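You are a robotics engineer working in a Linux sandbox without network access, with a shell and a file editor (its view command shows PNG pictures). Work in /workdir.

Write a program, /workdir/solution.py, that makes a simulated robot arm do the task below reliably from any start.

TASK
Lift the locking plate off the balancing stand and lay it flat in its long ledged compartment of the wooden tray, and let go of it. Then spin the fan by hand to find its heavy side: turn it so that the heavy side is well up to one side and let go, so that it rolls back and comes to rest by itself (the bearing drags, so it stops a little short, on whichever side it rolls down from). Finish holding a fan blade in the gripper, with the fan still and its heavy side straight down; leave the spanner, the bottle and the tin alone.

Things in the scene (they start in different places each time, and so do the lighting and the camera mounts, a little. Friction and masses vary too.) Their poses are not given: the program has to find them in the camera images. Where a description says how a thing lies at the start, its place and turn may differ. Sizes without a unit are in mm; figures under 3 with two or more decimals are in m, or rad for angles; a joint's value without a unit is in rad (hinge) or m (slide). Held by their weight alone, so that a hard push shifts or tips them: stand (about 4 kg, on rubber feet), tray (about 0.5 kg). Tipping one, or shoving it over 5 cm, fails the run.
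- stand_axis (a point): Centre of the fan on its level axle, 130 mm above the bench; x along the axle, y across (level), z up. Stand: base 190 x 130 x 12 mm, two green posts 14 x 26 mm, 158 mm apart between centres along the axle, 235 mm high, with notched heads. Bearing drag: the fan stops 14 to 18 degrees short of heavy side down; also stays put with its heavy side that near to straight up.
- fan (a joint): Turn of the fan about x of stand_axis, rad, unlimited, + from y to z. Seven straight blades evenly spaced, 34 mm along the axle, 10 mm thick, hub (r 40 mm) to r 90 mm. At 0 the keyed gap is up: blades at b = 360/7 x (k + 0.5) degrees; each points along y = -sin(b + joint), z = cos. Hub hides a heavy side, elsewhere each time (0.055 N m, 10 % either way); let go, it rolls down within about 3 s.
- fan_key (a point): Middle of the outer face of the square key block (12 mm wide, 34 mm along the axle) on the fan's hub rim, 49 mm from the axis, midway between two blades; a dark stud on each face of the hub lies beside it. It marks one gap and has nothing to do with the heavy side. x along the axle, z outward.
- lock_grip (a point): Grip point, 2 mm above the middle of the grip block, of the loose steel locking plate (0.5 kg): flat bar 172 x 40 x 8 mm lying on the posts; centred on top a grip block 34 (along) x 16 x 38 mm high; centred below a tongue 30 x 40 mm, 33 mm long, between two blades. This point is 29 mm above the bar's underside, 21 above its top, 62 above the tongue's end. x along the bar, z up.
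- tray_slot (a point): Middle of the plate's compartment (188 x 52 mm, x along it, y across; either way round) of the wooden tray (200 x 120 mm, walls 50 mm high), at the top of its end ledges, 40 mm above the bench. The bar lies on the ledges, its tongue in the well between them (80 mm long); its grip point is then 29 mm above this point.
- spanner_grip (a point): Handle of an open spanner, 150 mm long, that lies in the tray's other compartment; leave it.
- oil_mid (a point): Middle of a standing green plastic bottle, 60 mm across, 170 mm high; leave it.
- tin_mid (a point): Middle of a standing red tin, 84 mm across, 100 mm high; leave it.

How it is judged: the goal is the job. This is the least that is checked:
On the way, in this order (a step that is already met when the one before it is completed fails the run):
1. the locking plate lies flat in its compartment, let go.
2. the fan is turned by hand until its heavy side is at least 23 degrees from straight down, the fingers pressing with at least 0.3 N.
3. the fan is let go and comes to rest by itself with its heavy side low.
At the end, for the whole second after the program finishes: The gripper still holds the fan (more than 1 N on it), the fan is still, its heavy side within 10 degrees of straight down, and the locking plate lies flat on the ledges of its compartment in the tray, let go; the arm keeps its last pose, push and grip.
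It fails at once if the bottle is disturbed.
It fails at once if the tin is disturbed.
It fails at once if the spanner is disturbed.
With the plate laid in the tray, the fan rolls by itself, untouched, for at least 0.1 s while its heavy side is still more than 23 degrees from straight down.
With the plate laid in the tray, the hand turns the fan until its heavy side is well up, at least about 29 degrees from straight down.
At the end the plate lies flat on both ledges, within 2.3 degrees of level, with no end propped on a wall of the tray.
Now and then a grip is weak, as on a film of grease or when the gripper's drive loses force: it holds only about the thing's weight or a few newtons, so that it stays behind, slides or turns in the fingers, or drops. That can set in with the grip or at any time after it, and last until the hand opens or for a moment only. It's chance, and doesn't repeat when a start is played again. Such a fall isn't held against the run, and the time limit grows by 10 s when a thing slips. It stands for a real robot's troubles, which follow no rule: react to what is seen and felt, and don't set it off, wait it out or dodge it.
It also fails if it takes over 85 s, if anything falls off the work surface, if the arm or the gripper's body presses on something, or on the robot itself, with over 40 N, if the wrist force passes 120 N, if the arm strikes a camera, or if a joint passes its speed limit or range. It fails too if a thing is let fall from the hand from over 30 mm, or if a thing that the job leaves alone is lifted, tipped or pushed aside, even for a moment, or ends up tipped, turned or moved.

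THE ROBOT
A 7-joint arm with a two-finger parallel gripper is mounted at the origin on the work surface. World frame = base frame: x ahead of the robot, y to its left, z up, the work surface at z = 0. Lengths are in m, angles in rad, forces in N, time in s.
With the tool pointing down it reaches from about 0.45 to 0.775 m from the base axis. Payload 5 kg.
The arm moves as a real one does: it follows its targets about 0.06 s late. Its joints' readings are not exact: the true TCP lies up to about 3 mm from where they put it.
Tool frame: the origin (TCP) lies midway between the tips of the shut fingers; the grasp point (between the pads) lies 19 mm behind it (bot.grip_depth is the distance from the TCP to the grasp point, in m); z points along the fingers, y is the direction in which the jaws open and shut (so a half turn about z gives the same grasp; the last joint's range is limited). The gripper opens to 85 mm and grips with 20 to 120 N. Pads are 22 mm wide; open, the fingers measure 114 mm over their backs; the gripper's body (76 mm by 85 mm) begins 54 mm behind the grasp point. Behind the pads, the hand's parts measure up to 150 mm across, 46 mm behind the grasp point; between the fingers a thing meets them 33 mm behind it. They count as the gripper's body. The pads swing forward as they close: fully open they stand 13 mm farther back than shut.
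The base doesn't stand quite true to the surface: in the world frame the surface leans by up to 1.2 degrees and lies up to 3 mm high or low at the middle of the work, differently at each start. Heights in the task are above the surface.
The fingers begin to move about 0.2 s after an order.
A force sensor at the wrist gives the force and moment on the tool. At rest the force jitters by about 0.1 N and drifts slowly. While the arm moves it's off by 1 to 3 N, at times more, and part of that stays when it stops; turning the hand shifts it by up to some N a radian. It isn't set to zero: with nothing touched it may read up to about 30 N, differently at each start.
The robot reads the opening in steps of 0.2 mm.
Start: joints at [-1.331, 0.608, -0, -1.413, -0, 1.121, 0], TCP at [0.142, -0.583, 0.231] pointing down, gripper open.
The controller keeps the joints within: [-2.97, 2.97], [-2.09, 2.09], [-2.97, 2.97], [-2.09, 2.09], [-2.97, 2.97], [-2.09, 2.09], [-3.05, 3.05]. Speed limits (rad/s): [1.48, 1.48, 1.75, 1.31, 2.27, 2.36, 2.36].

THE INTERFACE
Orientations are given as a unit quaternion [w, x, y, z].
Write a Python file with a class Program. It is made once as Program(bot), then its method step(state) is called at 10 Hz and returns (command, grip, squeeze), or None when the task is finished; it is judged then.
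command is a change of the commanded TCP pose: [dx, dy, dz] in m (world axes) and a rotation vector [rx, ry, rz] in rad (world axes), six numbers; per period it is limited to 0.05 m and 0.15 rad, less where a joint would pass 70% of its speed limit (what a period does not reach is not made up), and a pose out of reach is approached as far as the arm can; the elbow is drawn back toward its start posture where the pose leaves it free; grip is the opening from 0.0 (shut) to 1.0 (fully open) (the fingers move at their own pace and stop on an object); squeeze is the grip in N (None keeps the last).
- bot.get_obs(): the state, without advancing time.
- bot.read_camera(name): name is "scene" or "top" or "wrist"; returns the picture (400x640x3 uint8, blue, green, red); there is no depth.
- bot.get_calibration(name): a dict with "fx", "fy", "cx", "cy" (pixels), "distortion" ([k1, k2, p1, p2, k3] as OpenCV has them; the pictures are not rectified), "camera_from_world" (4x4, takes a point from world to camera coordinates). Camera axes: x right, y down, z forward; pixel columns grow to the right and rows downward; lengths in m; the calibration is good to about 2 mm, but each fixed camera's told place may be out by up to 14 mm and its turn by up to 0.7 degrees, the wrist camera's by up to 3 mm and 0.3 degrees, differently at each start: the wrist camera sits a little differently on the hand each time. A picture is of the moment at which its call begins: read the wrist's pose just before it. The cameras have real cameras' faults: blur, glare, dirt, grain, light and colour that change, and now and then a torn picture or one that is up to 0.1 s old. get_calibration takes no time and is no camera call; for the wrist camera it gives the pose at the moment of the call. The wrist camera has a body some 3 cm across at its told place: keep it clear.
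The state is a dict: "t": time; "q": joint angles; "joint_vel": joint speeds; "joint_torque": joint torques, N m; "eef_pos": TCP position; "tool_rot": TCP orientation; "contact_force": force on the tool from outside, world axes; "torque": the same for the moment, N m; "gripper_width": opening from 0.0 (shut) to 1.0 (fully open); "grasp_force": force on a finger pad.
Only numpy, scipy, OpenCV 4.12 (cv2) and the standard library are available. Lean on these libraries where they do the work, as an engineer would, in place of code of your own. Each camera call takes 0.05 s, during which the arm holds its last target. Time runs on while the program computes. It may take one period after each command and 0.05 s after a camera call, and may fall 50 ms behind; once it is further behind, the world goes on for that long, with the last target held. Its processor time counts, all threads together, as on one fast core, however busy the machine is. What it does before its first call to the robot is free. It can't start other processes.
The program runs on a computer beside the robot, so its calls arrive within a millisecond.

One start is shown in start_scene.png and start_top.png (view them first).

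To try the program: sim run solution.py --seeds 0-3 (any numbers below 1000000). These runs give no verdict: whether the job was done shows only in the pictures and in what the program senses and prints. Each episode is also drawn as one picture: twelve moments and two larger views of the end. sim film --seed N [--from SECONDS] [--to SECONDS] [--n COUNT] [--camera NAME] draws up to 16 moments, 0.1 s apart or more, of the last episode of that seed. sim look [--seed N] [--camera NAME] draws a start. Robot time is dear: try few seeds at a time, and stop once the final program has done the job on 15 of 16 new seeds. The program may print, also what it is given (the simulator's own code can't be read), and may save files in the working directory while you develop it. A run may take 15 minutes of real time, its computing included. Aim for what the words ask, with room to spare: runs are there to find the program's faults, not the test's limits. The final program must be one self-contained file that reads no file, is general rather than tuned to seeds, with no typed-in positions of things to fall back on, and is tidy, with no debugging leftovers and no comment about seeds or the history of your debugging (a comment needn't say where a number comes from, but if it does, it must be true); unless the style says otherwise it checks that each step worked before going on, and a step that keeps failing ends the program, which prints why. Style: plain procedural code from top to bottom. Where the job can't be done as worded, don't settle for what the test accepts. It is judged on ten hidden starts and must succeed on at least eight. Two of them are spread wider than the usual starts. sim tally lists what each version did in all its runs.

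View /workdir/start_scene.png

View /workdir/start_top.png

```bash
cd /workdir; ls -la; sim --help; sim run --help; sim film --help; sim look --help; nproc; python3 -c "import scipy,numpy,sys;print(scipy.__version__,numpy.__version__,sys.version)"
```

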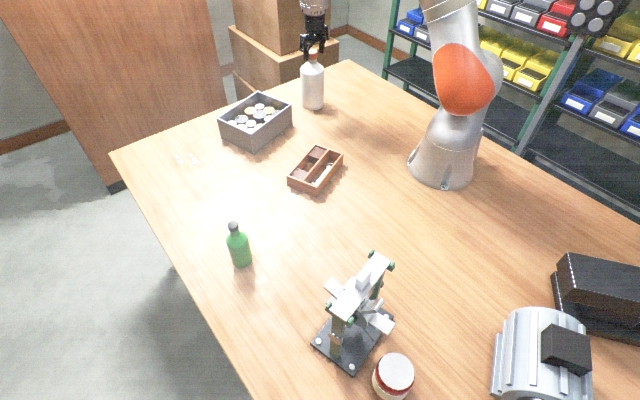

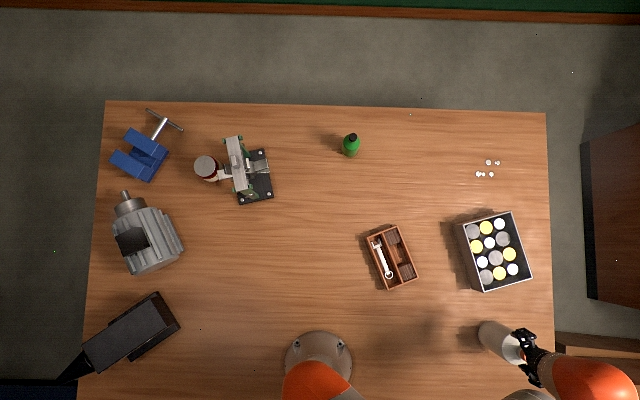

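```text
total 816
drwxr-xr-x  3 agent agent   4096 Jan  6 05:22 .
drwxr-xr-x 23 root  root    4096 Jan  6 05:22 ..
drwxr-xr-x  2 agent agent   4096 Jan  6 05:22 pics
-rw-r--r--  1 agent agent 425342 Jan  1  1970 start_scene.png
-rw-r--r--  1 agent agent 395730 Jan  1  1970 start_top.png
usage: sim [-h] {run,look,film,tally} ...

positional arguments:
  {run,look,film,tally}

options:
  -h, --help            show this help message and exit
usage: sim run [-h] [--seeds SEEDS] [--film] program

positional arguments:
  program

options:
  -h, --help     show this help message and exit
  --seeds SEEDS
  --film
usage: sim film [-h] [--seed SEED] [--from START] [--to STOP] [--n N]
                [--camera CAMERA]

options:
  -h, --help       show this help message and exit
  --seed SEED
  --from START
  --to STOP
  --n N
  --camera CAMERA
usage: sim look [-h] [--seed SEED] [--camera CAMERA]

options:
  -h, --help       show this help message and exit
  --seed SEED
  --camera CAMERA
4
1.16.1 2.3.5 3.13.15 (main, Aug  5 2026, 12:25:43) [GCC 15.3.0]
```

```bash
cd /workdir; for s in 0 1 2 3 4 5; do sim look --seed $s --camera top; done; sim look --seed 0; sim look --seed 0 --camera wrist; ls -la pics; sim tally
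```

```text
picture: /workdir/pics/look_1.png
picture: /workdir/pics/look_2.png
picture: /workdir/pics/look_3.png
picture: /workdir/pics/look_4.png
picture: /workdir/pics/look_5.png
picture: /workdir/pics/look_6.png
picture: /workdir/pics/look_7.png
picture: /workdir/pics/look_8.png
total 3000
drwxr-xr-x 2 agent agent   4096 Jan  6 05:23 .
drwxr-xr-x 3 agent agent   4096 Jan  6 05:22 ..
-rw-r--r-- 1 agent agent 327395 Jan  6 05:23 look_1.png
-rw-r--r-- 1 agent agent 349426 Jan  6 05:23 look_2.png
-rw-r--r-- 1 agent agent 548555 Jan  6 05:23 look_3.png
-rw-r--r-- 1 agent agent 401962 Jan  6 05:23 look_4.png
-rw-r--r-- 1 agent agent 328206 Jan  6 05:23 look_5.png
-rw-r--r-- 1 agent agent 324024 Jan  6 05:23 look_6.png
-rw-r--r-- 1 agent agent 489629 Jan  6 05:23 look_7.png
-rw-r--r-- 1 agent agent 277156 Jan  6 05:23 look_8.png
no runs yet
```

```bash
cd /workdir; cat > mont.py <<'E'
import sys,cv2,numpy as np
out=sys.argv[1]; n=int(sys.argv[2]); ims=[cv2.imread(f) for f in sys.argv[3:]]
while len(ims)%n: ims.append(ims[0]*0)
cv2.imwrite(out,np.vstack([np.hstack(ims[i:i+n]) for i in range(0,len(ims),n)]))
E
python3 mont.py m.png 2 pics/look_{1..8}.png
```

View /workdir/m.png

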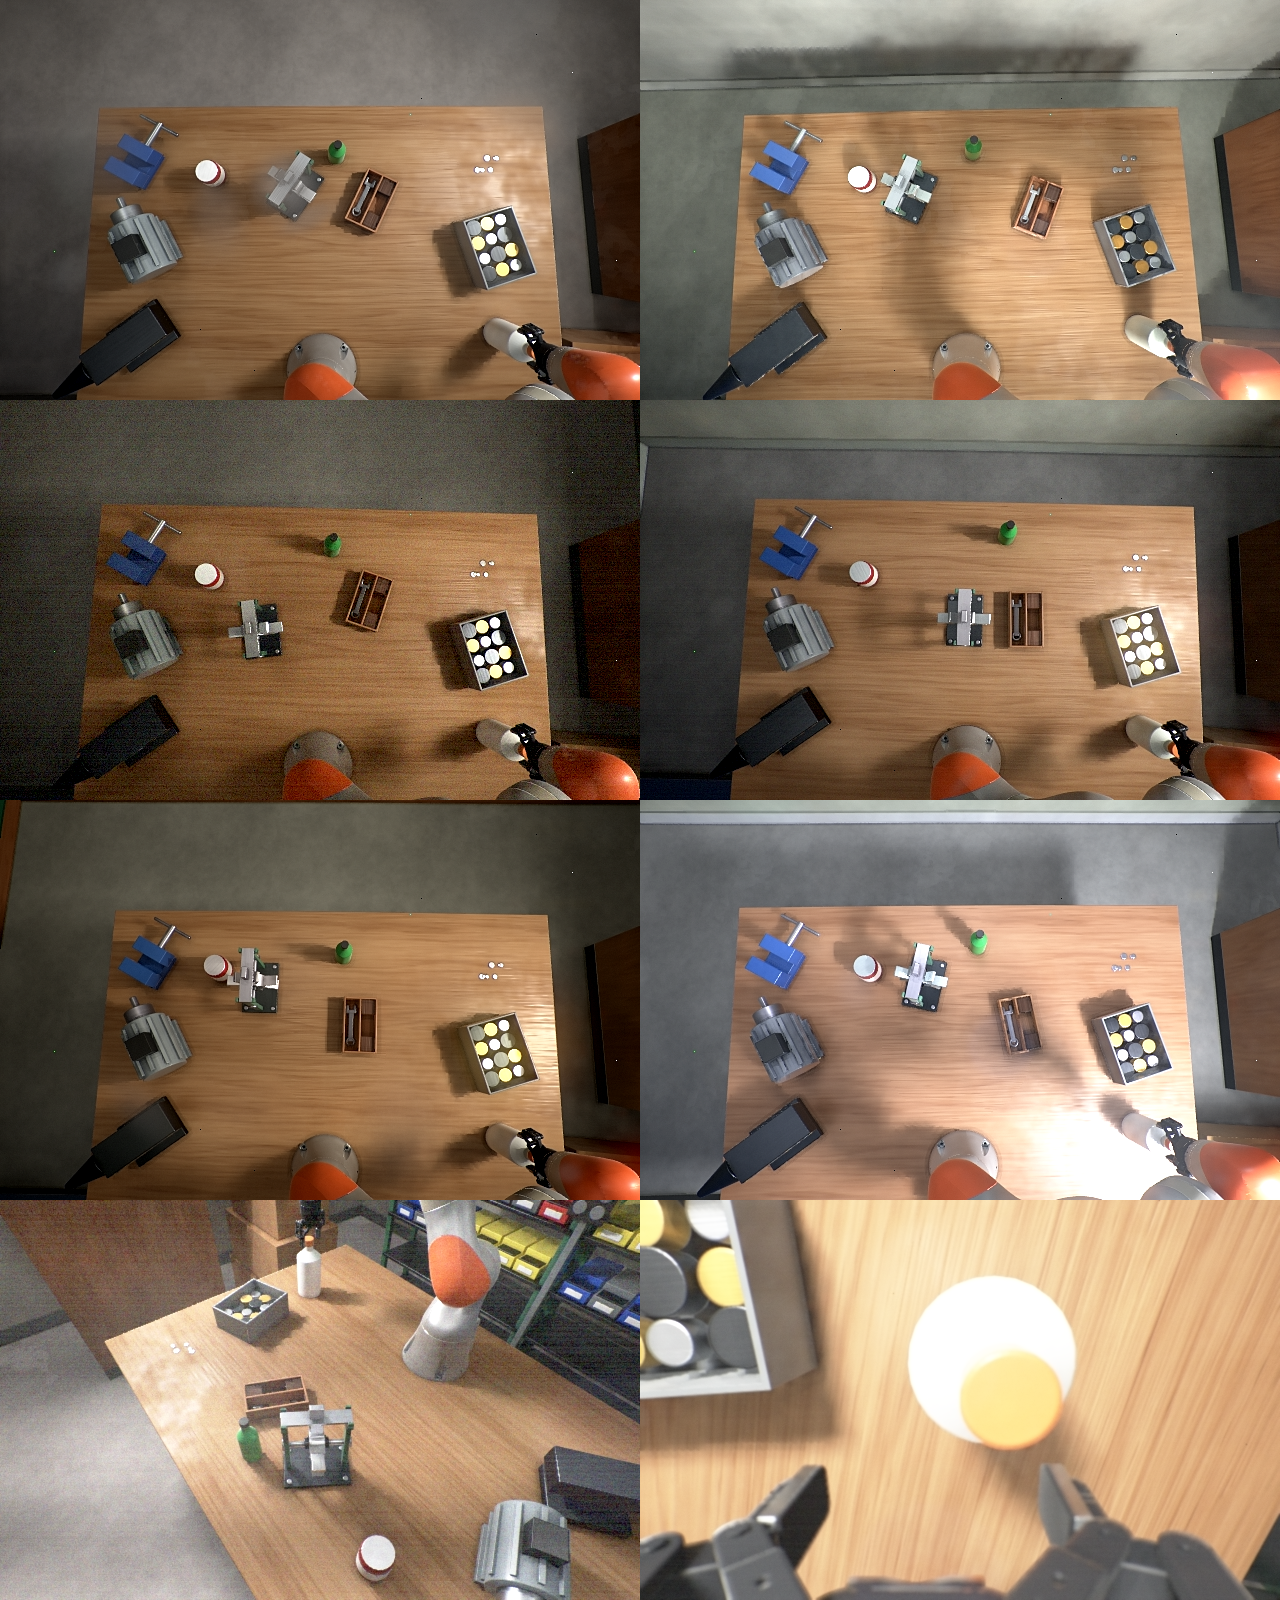

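```bash
cd /workdir; mkdir -p d; cat > ex1.py <<'E'
import numpy as np, cv2, pickle, time
from scipy.spatial.transform import Rotation as Rot
np.set_printoptions(precision=4,suppress=True)
def R_of(s):
    w,x,y,z=s['tool_rot']; return Rot.from_quat([x,y,z,w]).as_matrix()
class Program:
    def __init__(s,bot):
        s.bot=bot; s.g=s.run(); s.log=[]
    def step(s,st):
        s.st=st
        return next(s.g,None)
    def snap(s,n):
        c=s.bot.get_calibration(n); o=s.bot.get_obs(); im=s.bot.read_camera(n); s.log.append((n,c,o,im)); return c
    def move(s,p,R,v=0.35):
        p=np.array(p,float);d=p-s.p; r=Rot.from_matrix(R@s.R.T).as_rotvec()
        n=int(max(np.linalg.norm(d)/v,np.linalg.norm(r)/0.8)*15)+2
        u=np.linspace(0,1,n+1);u=u*u*(3-2*u)
        for k in np.diff(u): yield np.r_[d*k,r*k],1.0,None
        s.p,s.R=p,R
        for k in range(3): yield np.zeros(6),1.0,None
        print(s.st['t'],s.st['eef_pos']-p,s.st['q'],s.st['contact_force'])
    def run(s):
        print(s.st, s.bot.grip_depth)
        s.p=np.array(s.st['eef_pos']);s.R=R_of(s.st);print(s.R)
        for n in('top','scene','wrist'): c=s.snap(n);print(n,c)
        T=np.eye(4);T[:3,:3]=s.R;T[:3,3]=s.p
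        print(np.linalg.inv(T)@np.linalg.inv(c['camera_from_world']))
        R0=s.R.copy()
        R1=Rot.from_rotvec([0,0,1.331]).as_matrix()@R0
        yield from s.move(s.p+[0,0,.1],R0)
        yield from s.move([.55,-.15,.33],R1); s.snap('wrist')
        yield from s.move([.58,-.15,.2],R1); s.snap('wrist')
        yield from s.move([.55,-.1,.38],R1); s.snap('wrist')
        yield from s.move([.55,.07,.38],R1); s.snap('wrist')
        yield from s.move([.60,.07,.32],R1); s.snap('wrist')
        yield from s.move([.50,.07,.32],R1); s.snap('wrist')
        yield from s.move([.6,-.05,.32],Rot.from_rotvec([.6,0,0]).as_matrix()@R1); s.snap('wrist')
        yield from s.move([.45,.07,.33],Rot.from_rotvec([0,-.5,0]).as_matrix()@R1); s.snap('wrist')
        pickle.dump(s.log,open('d/ex1.pkl','wb'))
        for i,l in enumerate(s.log): cv2.imwrite(f'd/ex1_{i:02d}.png',l[3])
E
sim run ex1.py --seeds 0; python3 mont.py m.png 2 d/ex1_0[3-9].png d/ex1_10.png
```

View /workdir/m.png

```text
seed 0: ran (14.5 s, 0.05 s of it while the program computed)
  peaks (forces smoothed over 0.04 s; joint_speed as a share of its limit): {'wrist_N': 3.08, 'joint_speed': 0.7}
  printed:
    {'t': 0.0, 'q': array([-1.331 ,  0.6078,  0.    , -1.4132, -0.    ,  1.1206,  0.    ]), 'joint_vel': array([-0.0014, -0.0006, -0.0011, -0.0008,  0.0008,  0.0008,  0.0001]), 'joint_torque': array([ -0.1692, -57.7249,  -0.5359,  24.1058,  -0.662 ,  -0.0246,
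             0.0568]), 'eef_pos': array([ 0.1425, -0.5828,  0.2313]), 'tool_rot': array([ 0.    ,  0.7866, -0.6175,  0.    ]), 'contact_force': array([  4.7174,   8.8565, -14.8213]), 'torque': array([ 0.3055, -0.021 ,  0.0822]), 'grasp_force': 0.0, 'gripper_width': 1.0000585480093676} 0.0187
    [[ 0.2375 -0.9714  0.    ]
     [-0.9714 -0.2375 -0.    ]
     [ 0.     -0.     -1.    ]]
    top {'fx': 360.09444444444443, 'fy': 359.6388888888889, 'cx': 323.3777777777778, 'cy': 199.73888888888888, 'distortion': array([-0.0562,  0.0644,  0.0006,  0.0008, -0.0208]), 'camera_from_world': array([[-0.013 , -0.9999, -0.0098, -0.0011],
           [-0.9929,  0.0141, -0.1184,  0.5978],
           [ 0.1186,  0.0081, -0.9929,  1.2492],
           [ 0.    ,  0.    ,  0.    ,  1.    ]])}
    scene {'fx': 358.85833333333335, 'fy': 358.8, 'cx': 315.125, 'cy': 203.75, 'distortion': array([-0.0498,  0.0519, -0.0003,  0.0008, -0.0152]), 'camera_from_world': array([[-0.7899,  0.6129,  0.0209,  0.4332],
           [ 0.472 ,  0.6294, -0.6173, -0.1612],
           [-0.3915, -0.4778, -0.7864,  1.3408],
           [ 0.    ,  0.    ,  0.    ,  1.    ]])}
    wrist {'fx': 360.3333333333333, 'fy': 360.1666666666667, 'cx': 320.3333333333333, 'cy': 199.83333333333334, 'distortion': array([-0.028 ,  0.0185,  0.    ,  0.    ,  0.    ]), 'camera_from_world': array([[-0.9714, -0.2375,  0.0003, -0.0121],
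           [-0.2276,  0.9311,  0.2851,  0.5394],
           [-0.068 ,  0.2769, -0.9585,  0.5502],
           [ 0.    ,  0.    ,  0.    ,  1.    ]])}
    [[ 0.     -0.9585 -0.2852  0.0739]
     [ 1.     -0.0001  0.0003  0.012 ]
     [-0.0003 -0.2852  0.9585 -0.1422]
     [ 0.      0.      0.      1.    ]]
    1.05 [ 0.  0. -0.] [-1.331   0.5259  0.     -1.2783 -0.      1.3374  0.    ] [  4.6526   8.9316 -14.9671]
    4.05 [-0.  0. -0.] [-0.4578  0.4678  0.2796 -1.3877 -0.1294  1.304  -0.1726] [  3.4037   8.2095 -15.1297]
    5.1 [-0.  0. -0.] [-0.3695  0.647   0.1763 -1.4457 -0.1215  1.0595 -0.1687] [  3.3478   8.3805 -15.1701]
    6.45 [-0.  0. -0.] [-0.2712  0.4052  0.1315 -1.3362 -0.0524  1.4035 -0.1415] [  3.7562   8.3628 -15.0938]
    7.7 [-0.  0. -0.] [ 0.0263  0.3946  0.1427 -1.3518 -0.0555  1.3991  0.1676] [  3.92     8.3059 -15.1091]
    8.55 [-0.  0. -0.] [ 0.0531  0.5442  0.0994 -1.2817 -0.0531  1.3183  0.1515] [  3.1976   8.3953 -14.6553]
    9.5 [-0.  0.  0.] [ 0.0764  0.3158  0.0793 -1.6131 -0.0262  1.2137  0.1609] [  3.5444   8.433  -14.869 ]
    11.15 [-0.  0.  0.] [-0.4419  0.6672  0.1564 -1.2232  0.4741  1.4695 -0.4094] [  3.4478   8.6035 -15.1403]
    13.1 [0.0126 0.0025 0.0094] [-0.0901 -0.073   0.2981 -2.0935 -0.1327  0.6445  0.2999] [  3.968    8.2615 -15.4251]
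seed 0 drawn, picture: /workdir/pics/film_1_0.png
1 run
```

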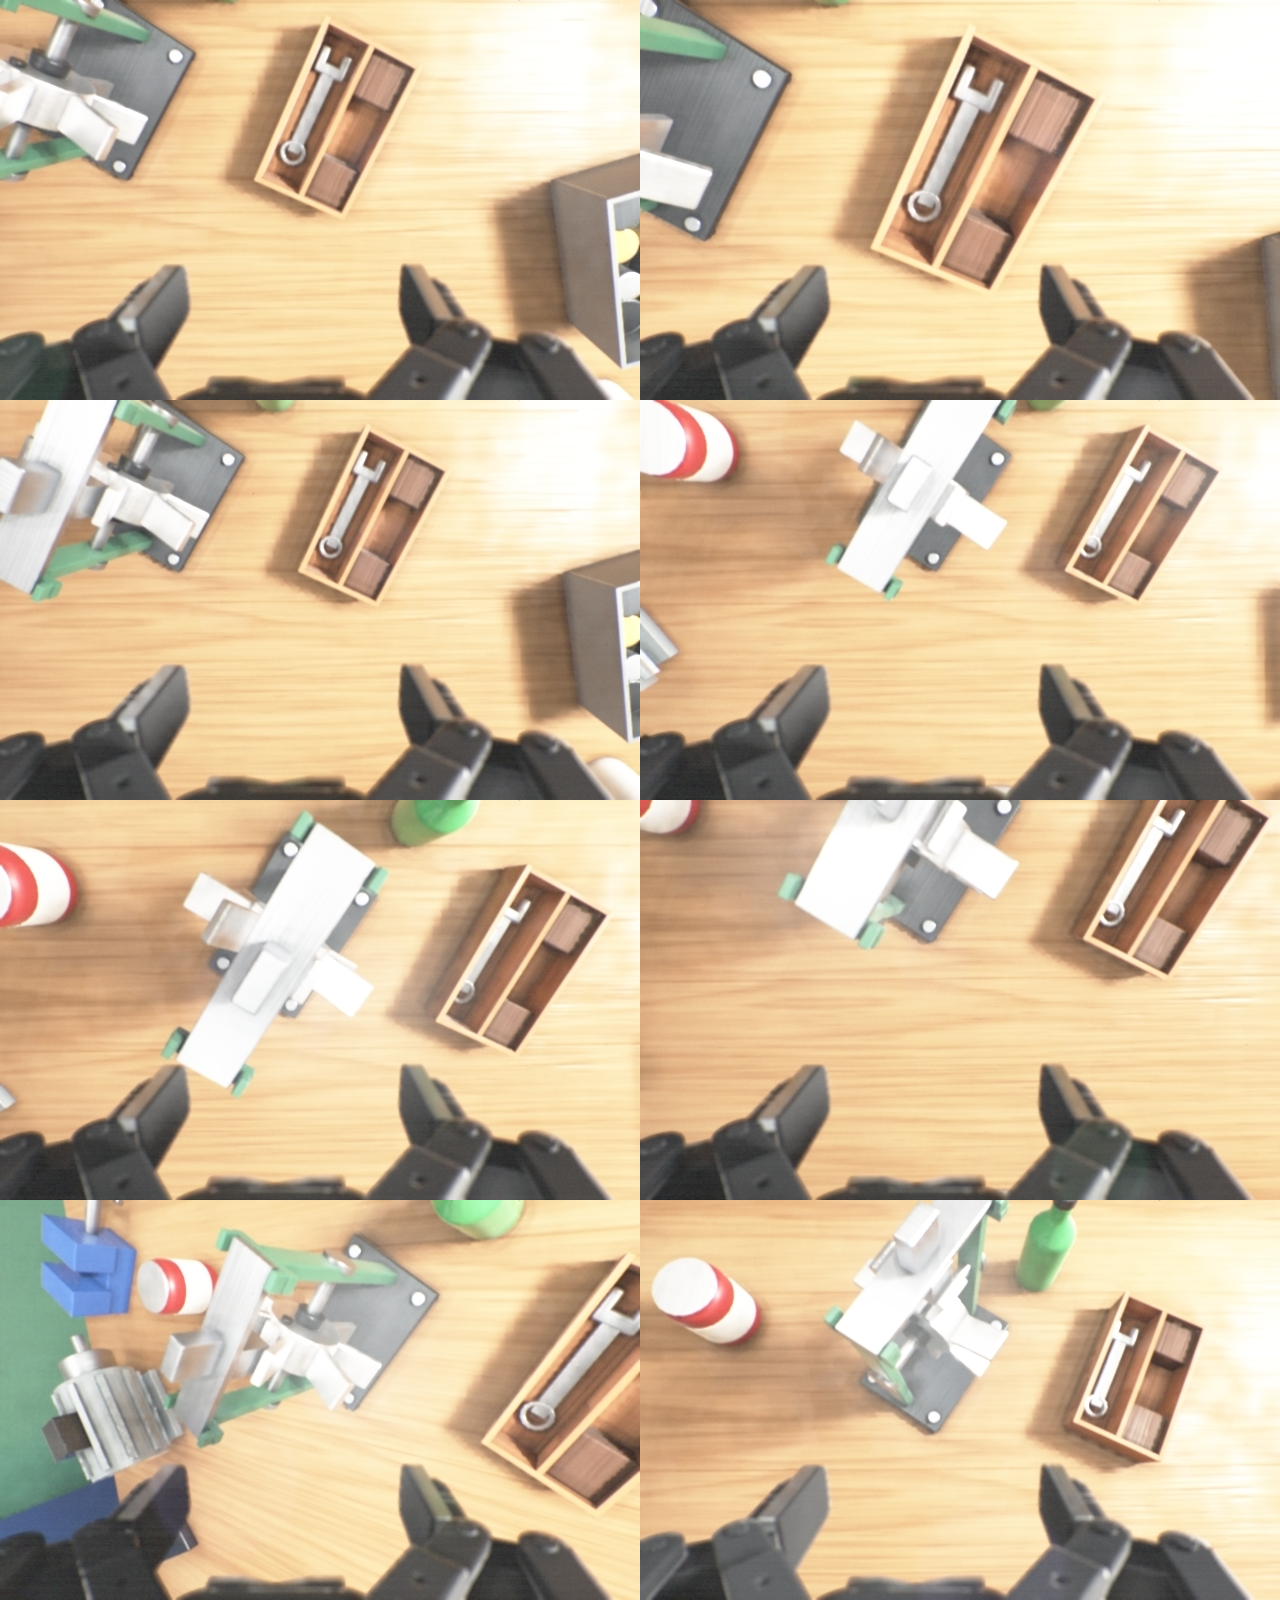

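```bash
cd /workdir; cat > ex2.py <<'E'
import pickle,os,time
class Program:
    def __init__(s,bot): s.bot=bot
    def step(s,st):
        L=[(n,s.bot.get_calibration(n),s.bot.read_camera(n)) for n in('top','top','top','scene','scene','scene')]
        k=str(time.time_ns()); print(k)
        pickle.dump(L,open(f'd/fix_{k}.pkl','wb'))
E
sim run ex2.py --seeds 0-23 | grep -E '^seed.*ran|^    [0-9]' | paste - - | awk '{gsub(":","",$2); print "mv d/fix_"$NF".pkl d/fixed_"$2".pkl"}' | sh; ls d
python3 - <<'E'
import pickle,cv2,numpy as np
ims=[pickle.load(open(f'd/fixed_{i}.pkl','rb'))[0][2][100:290,160:480] for i in range(24)]
cv2.imwrite('m.png',np.vstack([np.hstack(ims[i:i+4]) for i in range(0,24,4)]))
a=cv2.imread('d/ex1_09.png')[0:260,130:460];b=cv2.imread('d/ex1_04.png')[30:290,180:510]
c=cv2.imread('d/ex1_05.png')[0:260,0:330];d=cv2.imread('d/ex1_07.png')[20:280,100:430]
cv2.imwrite('m2.png',cv2.resize(np.vstack([np.hstack([a,b]),np.hstack([c,d])]),None,fx=2.5,fy=2.5,interpolation=cv2.INTER_CUBIC))
E
```

View /workdir/m.png

View /workdir/m2.png

```text
ex1.pkl
ex1_00.png
ex1_01.png
ex1_02.png
ex1_03.png
ex1_04.png
ex1_05.png
ex1_06.png
ex1_07.png
ex1_08.png
ex1_09.png
ex1_10.png
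fixed_0.pkl
fixed_1.pkl
fixed_10.pkl
fixed_11.pkl
fixed_12.pkl
fixed_13.pkl
fixed_14.pkl
fixed_15.pkl
fixed_16.pkl
fixed_17.pkl
fixed_18.pkl
fixed_19.pkl
fixed_2.pkl
fixed_20.pkl
fixed_21.pkl
fixed_22.pkl
fixed_23.pkl
fixed_3.pkl
fixed_4.pkl
fixed_5.pkl
fixed_6.pkl
fixed_7.pkl
fixed_8.pkl
fixed_9.pkl
```

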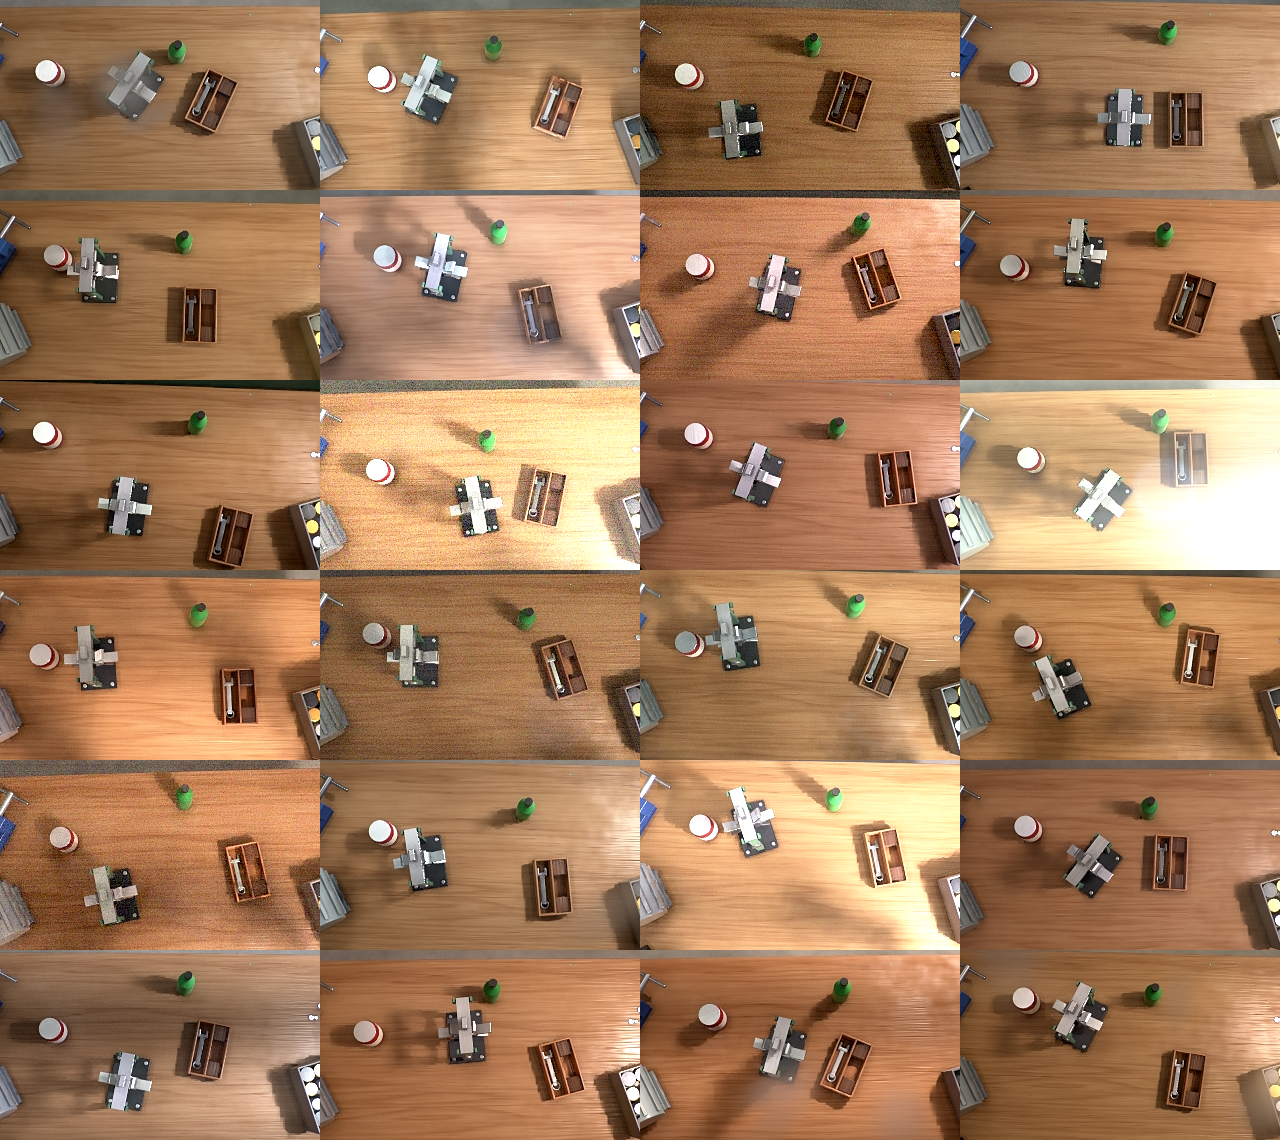

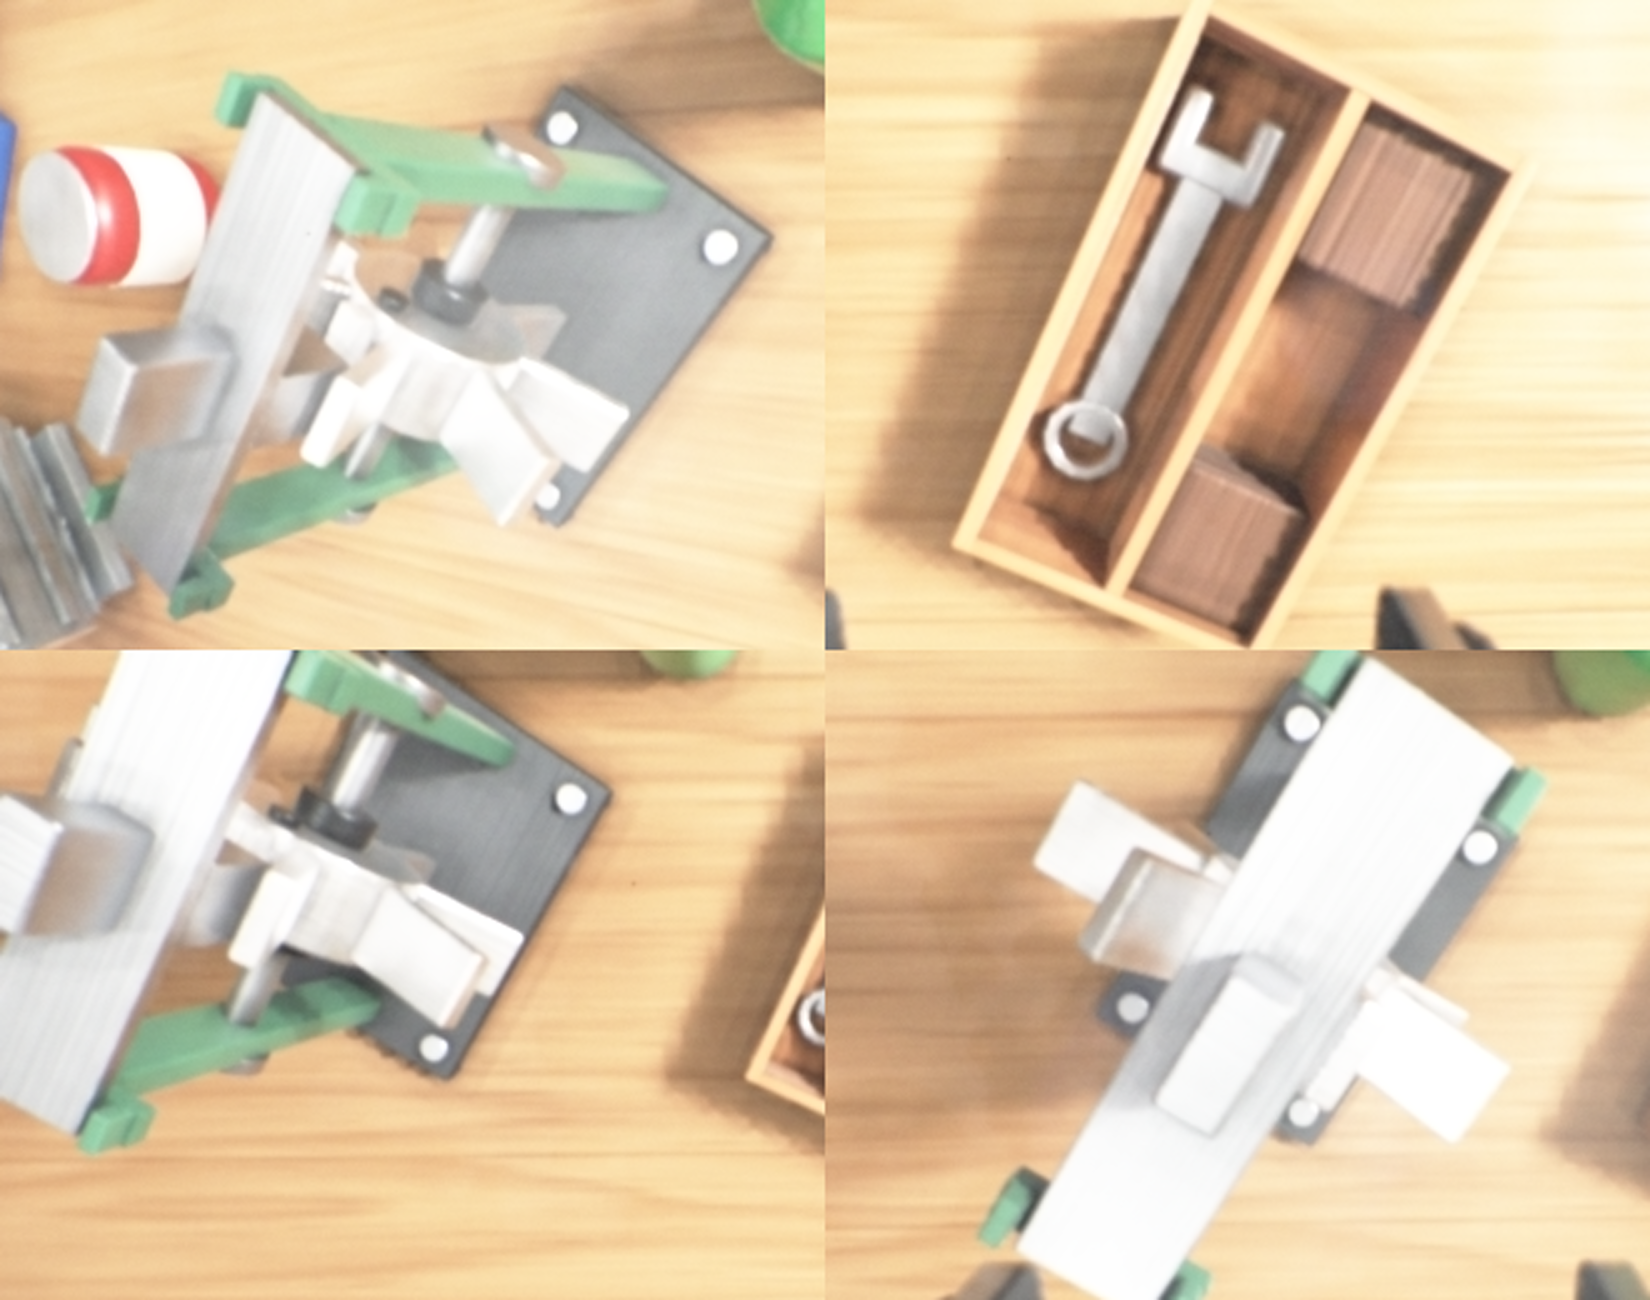

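```bash
cd /workdir; cat > vis.py <<'E'
import cv2
import numpy as np
from scipy.spatial.transform import Rotation

cv2.setNumThreads(1)
MM = 1e-3
PITCH = 2 * np.pi / 7

def frame(pos=(0, 0, 0), turn=(0, 0, 0)):
    T = np.eye(4)
    T[:3, :3] = Rotation.from_rotvec(turn).as_matrix()
    T[:3, 3] = pos
    return T

def apply(T, points):
    return points @ T[:3, :3].T + T[:3, 3]

def box(centre, size, roll=0.0):
    return frame(turn=(roll, 0, 0)) @ frame(np.multiply(centre, MM)), np.multiply(size, MM / 2)

def moved(T, boxes):
    return [(T @ B, half) for B, half in boxes]

def inside(boxes, points):
    return np.any([np.all(np.abs(apply(np.linalg.inv(B), points)) < half, axis=1) for B, half in boxes], axis=0)

def edges_of(boxes, spacing, others=()):
    """Points (n x 3) and directions (n x 3) along the outer edges of a union of boxes."""
    points, directions = [], []
    for B, half in boxes:
        for axis in range(3):
            u, v = np.eye(3)[[(axis + 1) % 3, (axis + 2) % 3]]
            n = int(round(2 * half[axis] / spacing))
            line = np.outer((np.arange(n) + 0.5) / max(n, 1) * 2 - 1, np.eye(3)[axis] * half)
            corners = [a * u + b * v for a in (-1, 1) for b in (-1, 1)]
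            for corner in corners:
                on_edge = line + corner * half
                filled = sum(inside([*boxes, *others], apply(B, on_edge + 0.3 * MM * c)).astype(int) for c in corners)
                points.append(apply(B, on_edge[filled == 1]))
                directions.append(np.tile(B[:3, axis], (len(points[-1]), 1)))
    return np.vstack(points), np.vstack(directions)

def hidden(boxes, eye, points):
    """Which points a box hides from the eye."""
    out = np.zeros(len(points), bool)
    for B, half in boxes:
        inv = np.linalg.inv(B)
        start = apply(inv, points).T
        ray = apply(inv, eye)[:, None] - start + 1e-12
        size = half[:, None] - 0.2 * MM
        a, b = (-size - start) / ray, (size - start) / ray
        enter, leave = np.minimum(a, b).max(0), np.maximum(a, b).min(0)
        out |= (enter < leave) & (leave > 0) & (enter < 1)
    return out

PLATE = [box((0, 0, -25), (172, 40, 8)), box((0, 0, -2), (34, 16, 38)), box((0, 0, -45.5), (30, 40, 33))]
STAND = [box((0, 0, -124), (190, 130, 12))]
for sx in (-79, 79):
    STAND += [box((sx, 0, -6.5), (14, 26, 223)), box((sx, 0, 100), (14, 56, 10)),
              box((sx, -25, 111), (14, 6, 12)), box((sx, 25, 111), (14, 6, 12))]
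PLATE_ON_STAND = frame((0, 0, 134 * MM))
BLADES = [box((0, 0, 64), (34, 10, 52), (k + 0.5) * PITCH) for k in range(7)]
HUB = [box((0, 0, 0), (34, 40, 69), k * np.pi / 3) for k in range(3)]
TRAY = [box((0, 0, -15), (200, 6, 50))]
def tray(w=6,d=4):
    W=120
    y0=-26-w
    return [box((0,-26-w/2,-15),(200,w,50)),box((0,26+d/2,-15),(200,d,50)),box((0,y0+W-w/2,-15),(200,w,50)),
      box((-97,y0+W/2,-15),(6,W,50)),box((97,y0+W/2,-15),(6,W,50)),box((0,y0+W/2,-37),(200,W,6)),
      box((-67,0,-20),(54,52,40)),box((67,0,-20),(54,52,40))]
TRAY=tray()

def make_view(cal, image, blur=1.0):
    K = np.array([[cal["fx"], 0, cal["cx"]], [0, cal["fy"], cal["cy"]], [0, 0, 1]])
    image = cv2.undistort(image, K, np.asarray(cal["distortion"]))
    smooth = cv2.GaussianBlur(image.astype(np.float32), (0, 0), blur)
    gx, gy = (cv2.Sobel(smooth, -1, *d, scale=1 / 8) for d in ((1, 0), (0, 1)))
    mean = np.full((1, 3), 1 / 3)
    xx, yy, xy = (cv2.transform(g, mean) for g in (gx * gx, gy * gy, gx * gy))
    energy = xx + yy
    norm = cv2.GaussianBlur(energy, (0, 0), 1.0) + 4 * np.median(energy[::4, ::4]) + 9
    field = np.dstack([(xx - yy) / norm, 2 * xy / norm])
    T = np.asarray(cal["camera_from_world"])
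    return {"image": image, "smooth": smooth, "field": field, "P": K @ T[:3], "eye": np.linalg.inv(T)[:3, 3]}

def project(view, points):
    h = apply(view["P"], points)
    return h[..., :2] / np.maximum(h[..., 2:], 1e-3)

def normals(view, points, directions):
    d = project(view, points + MM * directions) - project(view, points)
    return d[..., ::-1] * (1, -1) / (np.linalg.norm(d, axis=-1, keepdims=True) + 1e-9)

def sample(image, pixels):
    return cv2.remap(image, pixels.astype(np.float32), None, cv2.INTER_LINEAR)

def seen_edges(view, edges, boxes, T, others=()):
    points, directions = apply(T, edges[0]), edges[1] @ T[:3, :3].T
    keep = ~hidden([*moved(T, boxes), *others], view["eye"], points)
    return points[keep], directions[keep]

def support(view, points, directions, shifts, field=None):
    n = normals(view, points, directions)
    double = np.stack([n[:, 0] ** 2 - n[:, 1] ** 2, 2 * n[:, 0] * n[:, 1]], 1).astype(np.float32)
    h = apply(view["P"], points).astype(np.float32)
    dh = (shifts @ view["P"][:, :3].T).astype(np.float32)
    w = 1 / (dh[:, 2:] + h[:, 2])
    f = cv2.remap(view["field"] if field is None else field, (dh[:, :1] + h[:, 0]) * w, (dh[:, 1:2] + h[:, 1]) * w, cv2.INTER_LINEAR)
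    return f.reshape(len(shifts), -1) @ double.ravel() / len(points)

def grid(rx, ry, step):
    x, y = np.meshgrid(np.arange(-rx, rx + 1e-6, step), np.arange(-ry, ry + 1e-6, step))
    return np.stack([x.ravel(), y.ravel(), 0 * x.ravel()], 1)

def search(view, edges, boxes, T, shifts, turns, soft=0.0, others=()):
    field = cv2.GaussianBlur(view["field"], (0, 0), soft) if soft else None
    found = []
    for turn in turns:
        turned = frame(T[:3, 3], (0, 0, turn)) @ frame(-T[:3, 3]) @ T
        scores = support(view, *seen_edges(view, edges, boxes, turned, others), shifts, field)
        found.append((scores.max(), frame(shifts[scores.argmax()]) @ turned))
    return max(found, key=lambda f: f[0])

def refine(views, edges, boxes, T, spread, others=(), reaches=(5, 4, 3, 2, 1.5, 1.5)):
    offsets = np.arange(-8, 8.1, 0.5)
    start, total = T, np.zeros(6)
    for reach in reaches:
        rows, gaps, weights = [], [], []
        for view in views:
            points, directions = seen_edges(view, edges, boxes, T, others)
            px, n = project(view, points), normals(view, points, directions)
            ok = np.all((px > 10) & (px < (630, 390)), axis=1)
            if ok.sum()<3: continue
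            points, px, n = points[ok], px[ok], n[ok]
            line = px[:, None] + offsets[:, None] * n[:, None]
            colours = sum(sample(view["smooth"], line + k * n[:, None, ::-1] * (1, -1)) for k in (-1.5, 0, 1.5)) / 3
            slope = np.linalg.norm(np.gradient(colours, axis=1), axis=2) * 2 / np.sqrt(3)
            left, mid, right = slope[:, :-2], slope[:, 1:-1], slope[:, 2:]
            merit = (mid > left) * (mid >= right) * mid**2 / (mid**2 + 36) * np.exp(-0.5 * (offsets[1:-1] / reach) ** 2)
            at = np.arange(len(px)), merit.argmax(1)
            gaps.append(offsets[1:-1][at[1]] + 0.25 * (left - right)[at] / np.minimum((left - 2 * mid + right)[at], -1e-6))
            weights.append(merit[at])
            arm = points - T[:3, 3]
            motions = [T[:3, k] + 0 * arm for k in range(3)] + [np.cross(T[:3, k], arm) for k in range(3)]
            rows.append(np.stack([np.sum((project(view, points + 1e-4 * m) - px) * n, 1) / 1e-4 for m in motions], 1))
        J, gap, weight = np.vstack(rows), np.concatenate(gaps), np.concatenate(weights)
        prior = np.diag(9 / np.square(spread))
        delta = np.zeros(6)
        for _ in range(4):
            w = weight / (1 + ((gap - J @ delta) / (0.4 * reach)) ** 2)
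            delta = np.linalg.solve((J.T * w) @ J + prior, (J.T * w) @ gap - prior @ total)
        total += delta
        T = T @ frame(delta[:3], delta[3:])
    return T, np.mean((weight > 0.3) & (np.abs(gap - J @ delta) < 1.2))
E
cat > dv.py <<'E'
from vis import *
import pickle,time
np.set_printoptions(precision=4,suppress=True,linewidth=150)
def draw(view,items,z=2,others=()):
    im=cv2.resize(view['image'],None,fx=z,fy=z,interpolation=cv2.INTER_CUBIC)
    for boxes,T in items:
        p,d=seen_edges(view,edges_of(boxes,2*MM),boxes,T,others)
        for u in (project(view,p)+.5)*z-.5:
            if abs(u).max()<1e4: cv2.circle(im,(int(round(u[0])),int(round(u[1]))),0 if z<3 else 1,(255,0,255),-1)
    return im
def desc(T): return f"{T[:3,3]*1000} {np.degrees(Rotation.from_matrix(T[:3,:3]).as_euler('xyz'))}"
def tile(ims,n,f='m.png'):
    ims=list(ims)
    while len(ims)%n: ims.append(ims[0]*0)
    cv2.imwrite(f,np.vstack([np.hstack(ims[i:i+n]) for i in range(0,len(ims),n)]))
E
cat > t1.py <<'E'
from dv import *
LOCKED=STAND+moved(PLATE_ON_STAND,PLATE)
def top(e,z):
    k=(abs(e[1][:,2])<.5)&np.any([abs(e[0][:,2]-h*MM)<MM for h in z],axis=0); return e[0][k],e[1][k]
eS=top(edges_of(LOCKED,16*MM),[-118,113]);eT=top(edges_of(TRAY,16*MM),[10])
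print(len(eS[0]),len(eT[0]))
ims=[]
for s in range(24):
    L=pickle.load(open(f'd/fixed_{s}.pkl','rb'))
    v=make_view(L[0][1],np.median([l[2] for l in L[:3]],axis=0).astype(np.uint8),0.6)
    t=time.process_time();it=[];o=''
    for e,b,z in((eS,LOCKED,.13),(eT,TRAY,.04)):
        R=[]
        for y in np.arange(-.4,.41,.2):
            R.append(search(v,e,b,frame((.6,y,z)),grid(.22,.1,.005),np.radians(np.arange(-90,90,5)),0.7))
        R.sort(key=lambda r:-r[0]); it.append((b,R[0][1]))
        far=[r[0] for r in R if np.linalg.norm(r[1][:3,3]-R[0][1][:3,3])>.08]
        o+=f' {R[0][0]:.2f} {far[0]:.2f} {R[0][1][:2,3]} {np.degrees(np.arctan2(R[0][1][1,0],R[0][1][0,0])):.0f} |'
    print(s,o,round(time.process_time()-t,2))
    ims.append(draw(v,it,1)[100:290,160:480])
tile(ims,4)
E
OPENBLAS_NUM_THREADS=1 python3 t1.py
```

View /workdir/m.png

```text
66 104
0  0.75 0.52 [0.64 0.09] -35 | 0.78 0.36 [ 0.58 -0.2 ] -25 | 0.77
1  0.77 0.54 [0.62  0.205] -25 | 0.70 0.41 [ 0.545 -0.275] -20 | 0.82
2  0.64 0.58 [0.485 0.215] 10 | 0.77 0.40 [ 0.595 -0.2  ] -20 | 0.79
3  0.59 0.55 [0.495 0.01 ] 0 | 0.76 0.34 [ 0.505 -0.24 ] 0 | 0.79
4  0.73 0.70 [0.64 0.25] 0 | 0.73 0.36 [ 0.5  -0.14] 0 | 0.77
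5  0.74 0.50 [0.65 0.13] -15 | 0.65 0.34 [ 0.495 -0.23 ] 10 | 0.78
6  0.64 0.46 [0.595 0.08 ] -10 | 0.77 0.38 [ 0.65 -0.3 ] 20 | 0.78
7  0.65 0.57 [0.695 0.165] -5 | 0.74 0.36 [ 0.545 -0.255] -15 | 0.76
8  0.57 0.54 [0.485 0.105] -5 | 0.75 0.39 [ 0.385 -0.29 ] -15 | 0.73
9  0.71 0.54 [0.51 0.03] 10 | 0.70 0.26 [ 0.53  -0.245] -15 | 0.79
10  0.79 0.56 [0.575 0.15 ] -20 | 0.71 0.34 [ 0.57 -0.32] 5 | 0.84
11  0.55 0.45 [0.82  0.095] -90 | 0.76 0.40 [ 0.655 -0.255] 0 | 0.91
12  0.75 0.52 [0.615 0.24 ] 5 | 0.76 0.35 [ 0.495 -0.295] 0 | 0.85
13  0.75 0.57 [0.635 0.245] 0 | 0.73 0.40 [ 0.605 -0.305] 15 | 0.83
14  0.78 0.46 [0.66  0.245] 10 | 0.76 0.29 [ 0.575 -0.31 ] -20 | 0.82
15  0.86 0.47 [0.51  0.235] 25 | 0.75 0.37 [ 0.62 -0.28] -10 | 0.79
16  0.72 0.46 [0.47  0.185] 10 | 0.74 0.30 [ 0.55 -0.32] 10 | 0.75
17  0.73 0.53 [0.555 0.235] 10 | 0.74 0.35 [ 0.475 -0.245] 5 | 0.79
18  0.69 0.52 [0.685 0.205] 20 | 0.75 0.40 [ 0.59  -0.295] 10 | 0.79
19  0.76 0.52 [0.58 0.11] -35 | 0.72 0.36 [ 0.595 -0.19 ] 0 | 0.68
20  0.52 0.51 [0.455 0.105] -10 | 0.78 0.40 [ 0.57 -0.22] -10 | 0.6
21  0.69 0.58 [0.665 0.055] 5 | 0.75 0.29 [ 0.55  -0.315] 15 | 0.61
22  0.60 0.50 [0.575 0.09 ] -15 | 0.76 0.33 [ 0.515 -0.16 ] -25 | 0.59
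23  0.66 0.51 [0.675 0.15 ] -25 | 0.79 0.34 [ 0.46 -0.26] -10 | 0.58
```

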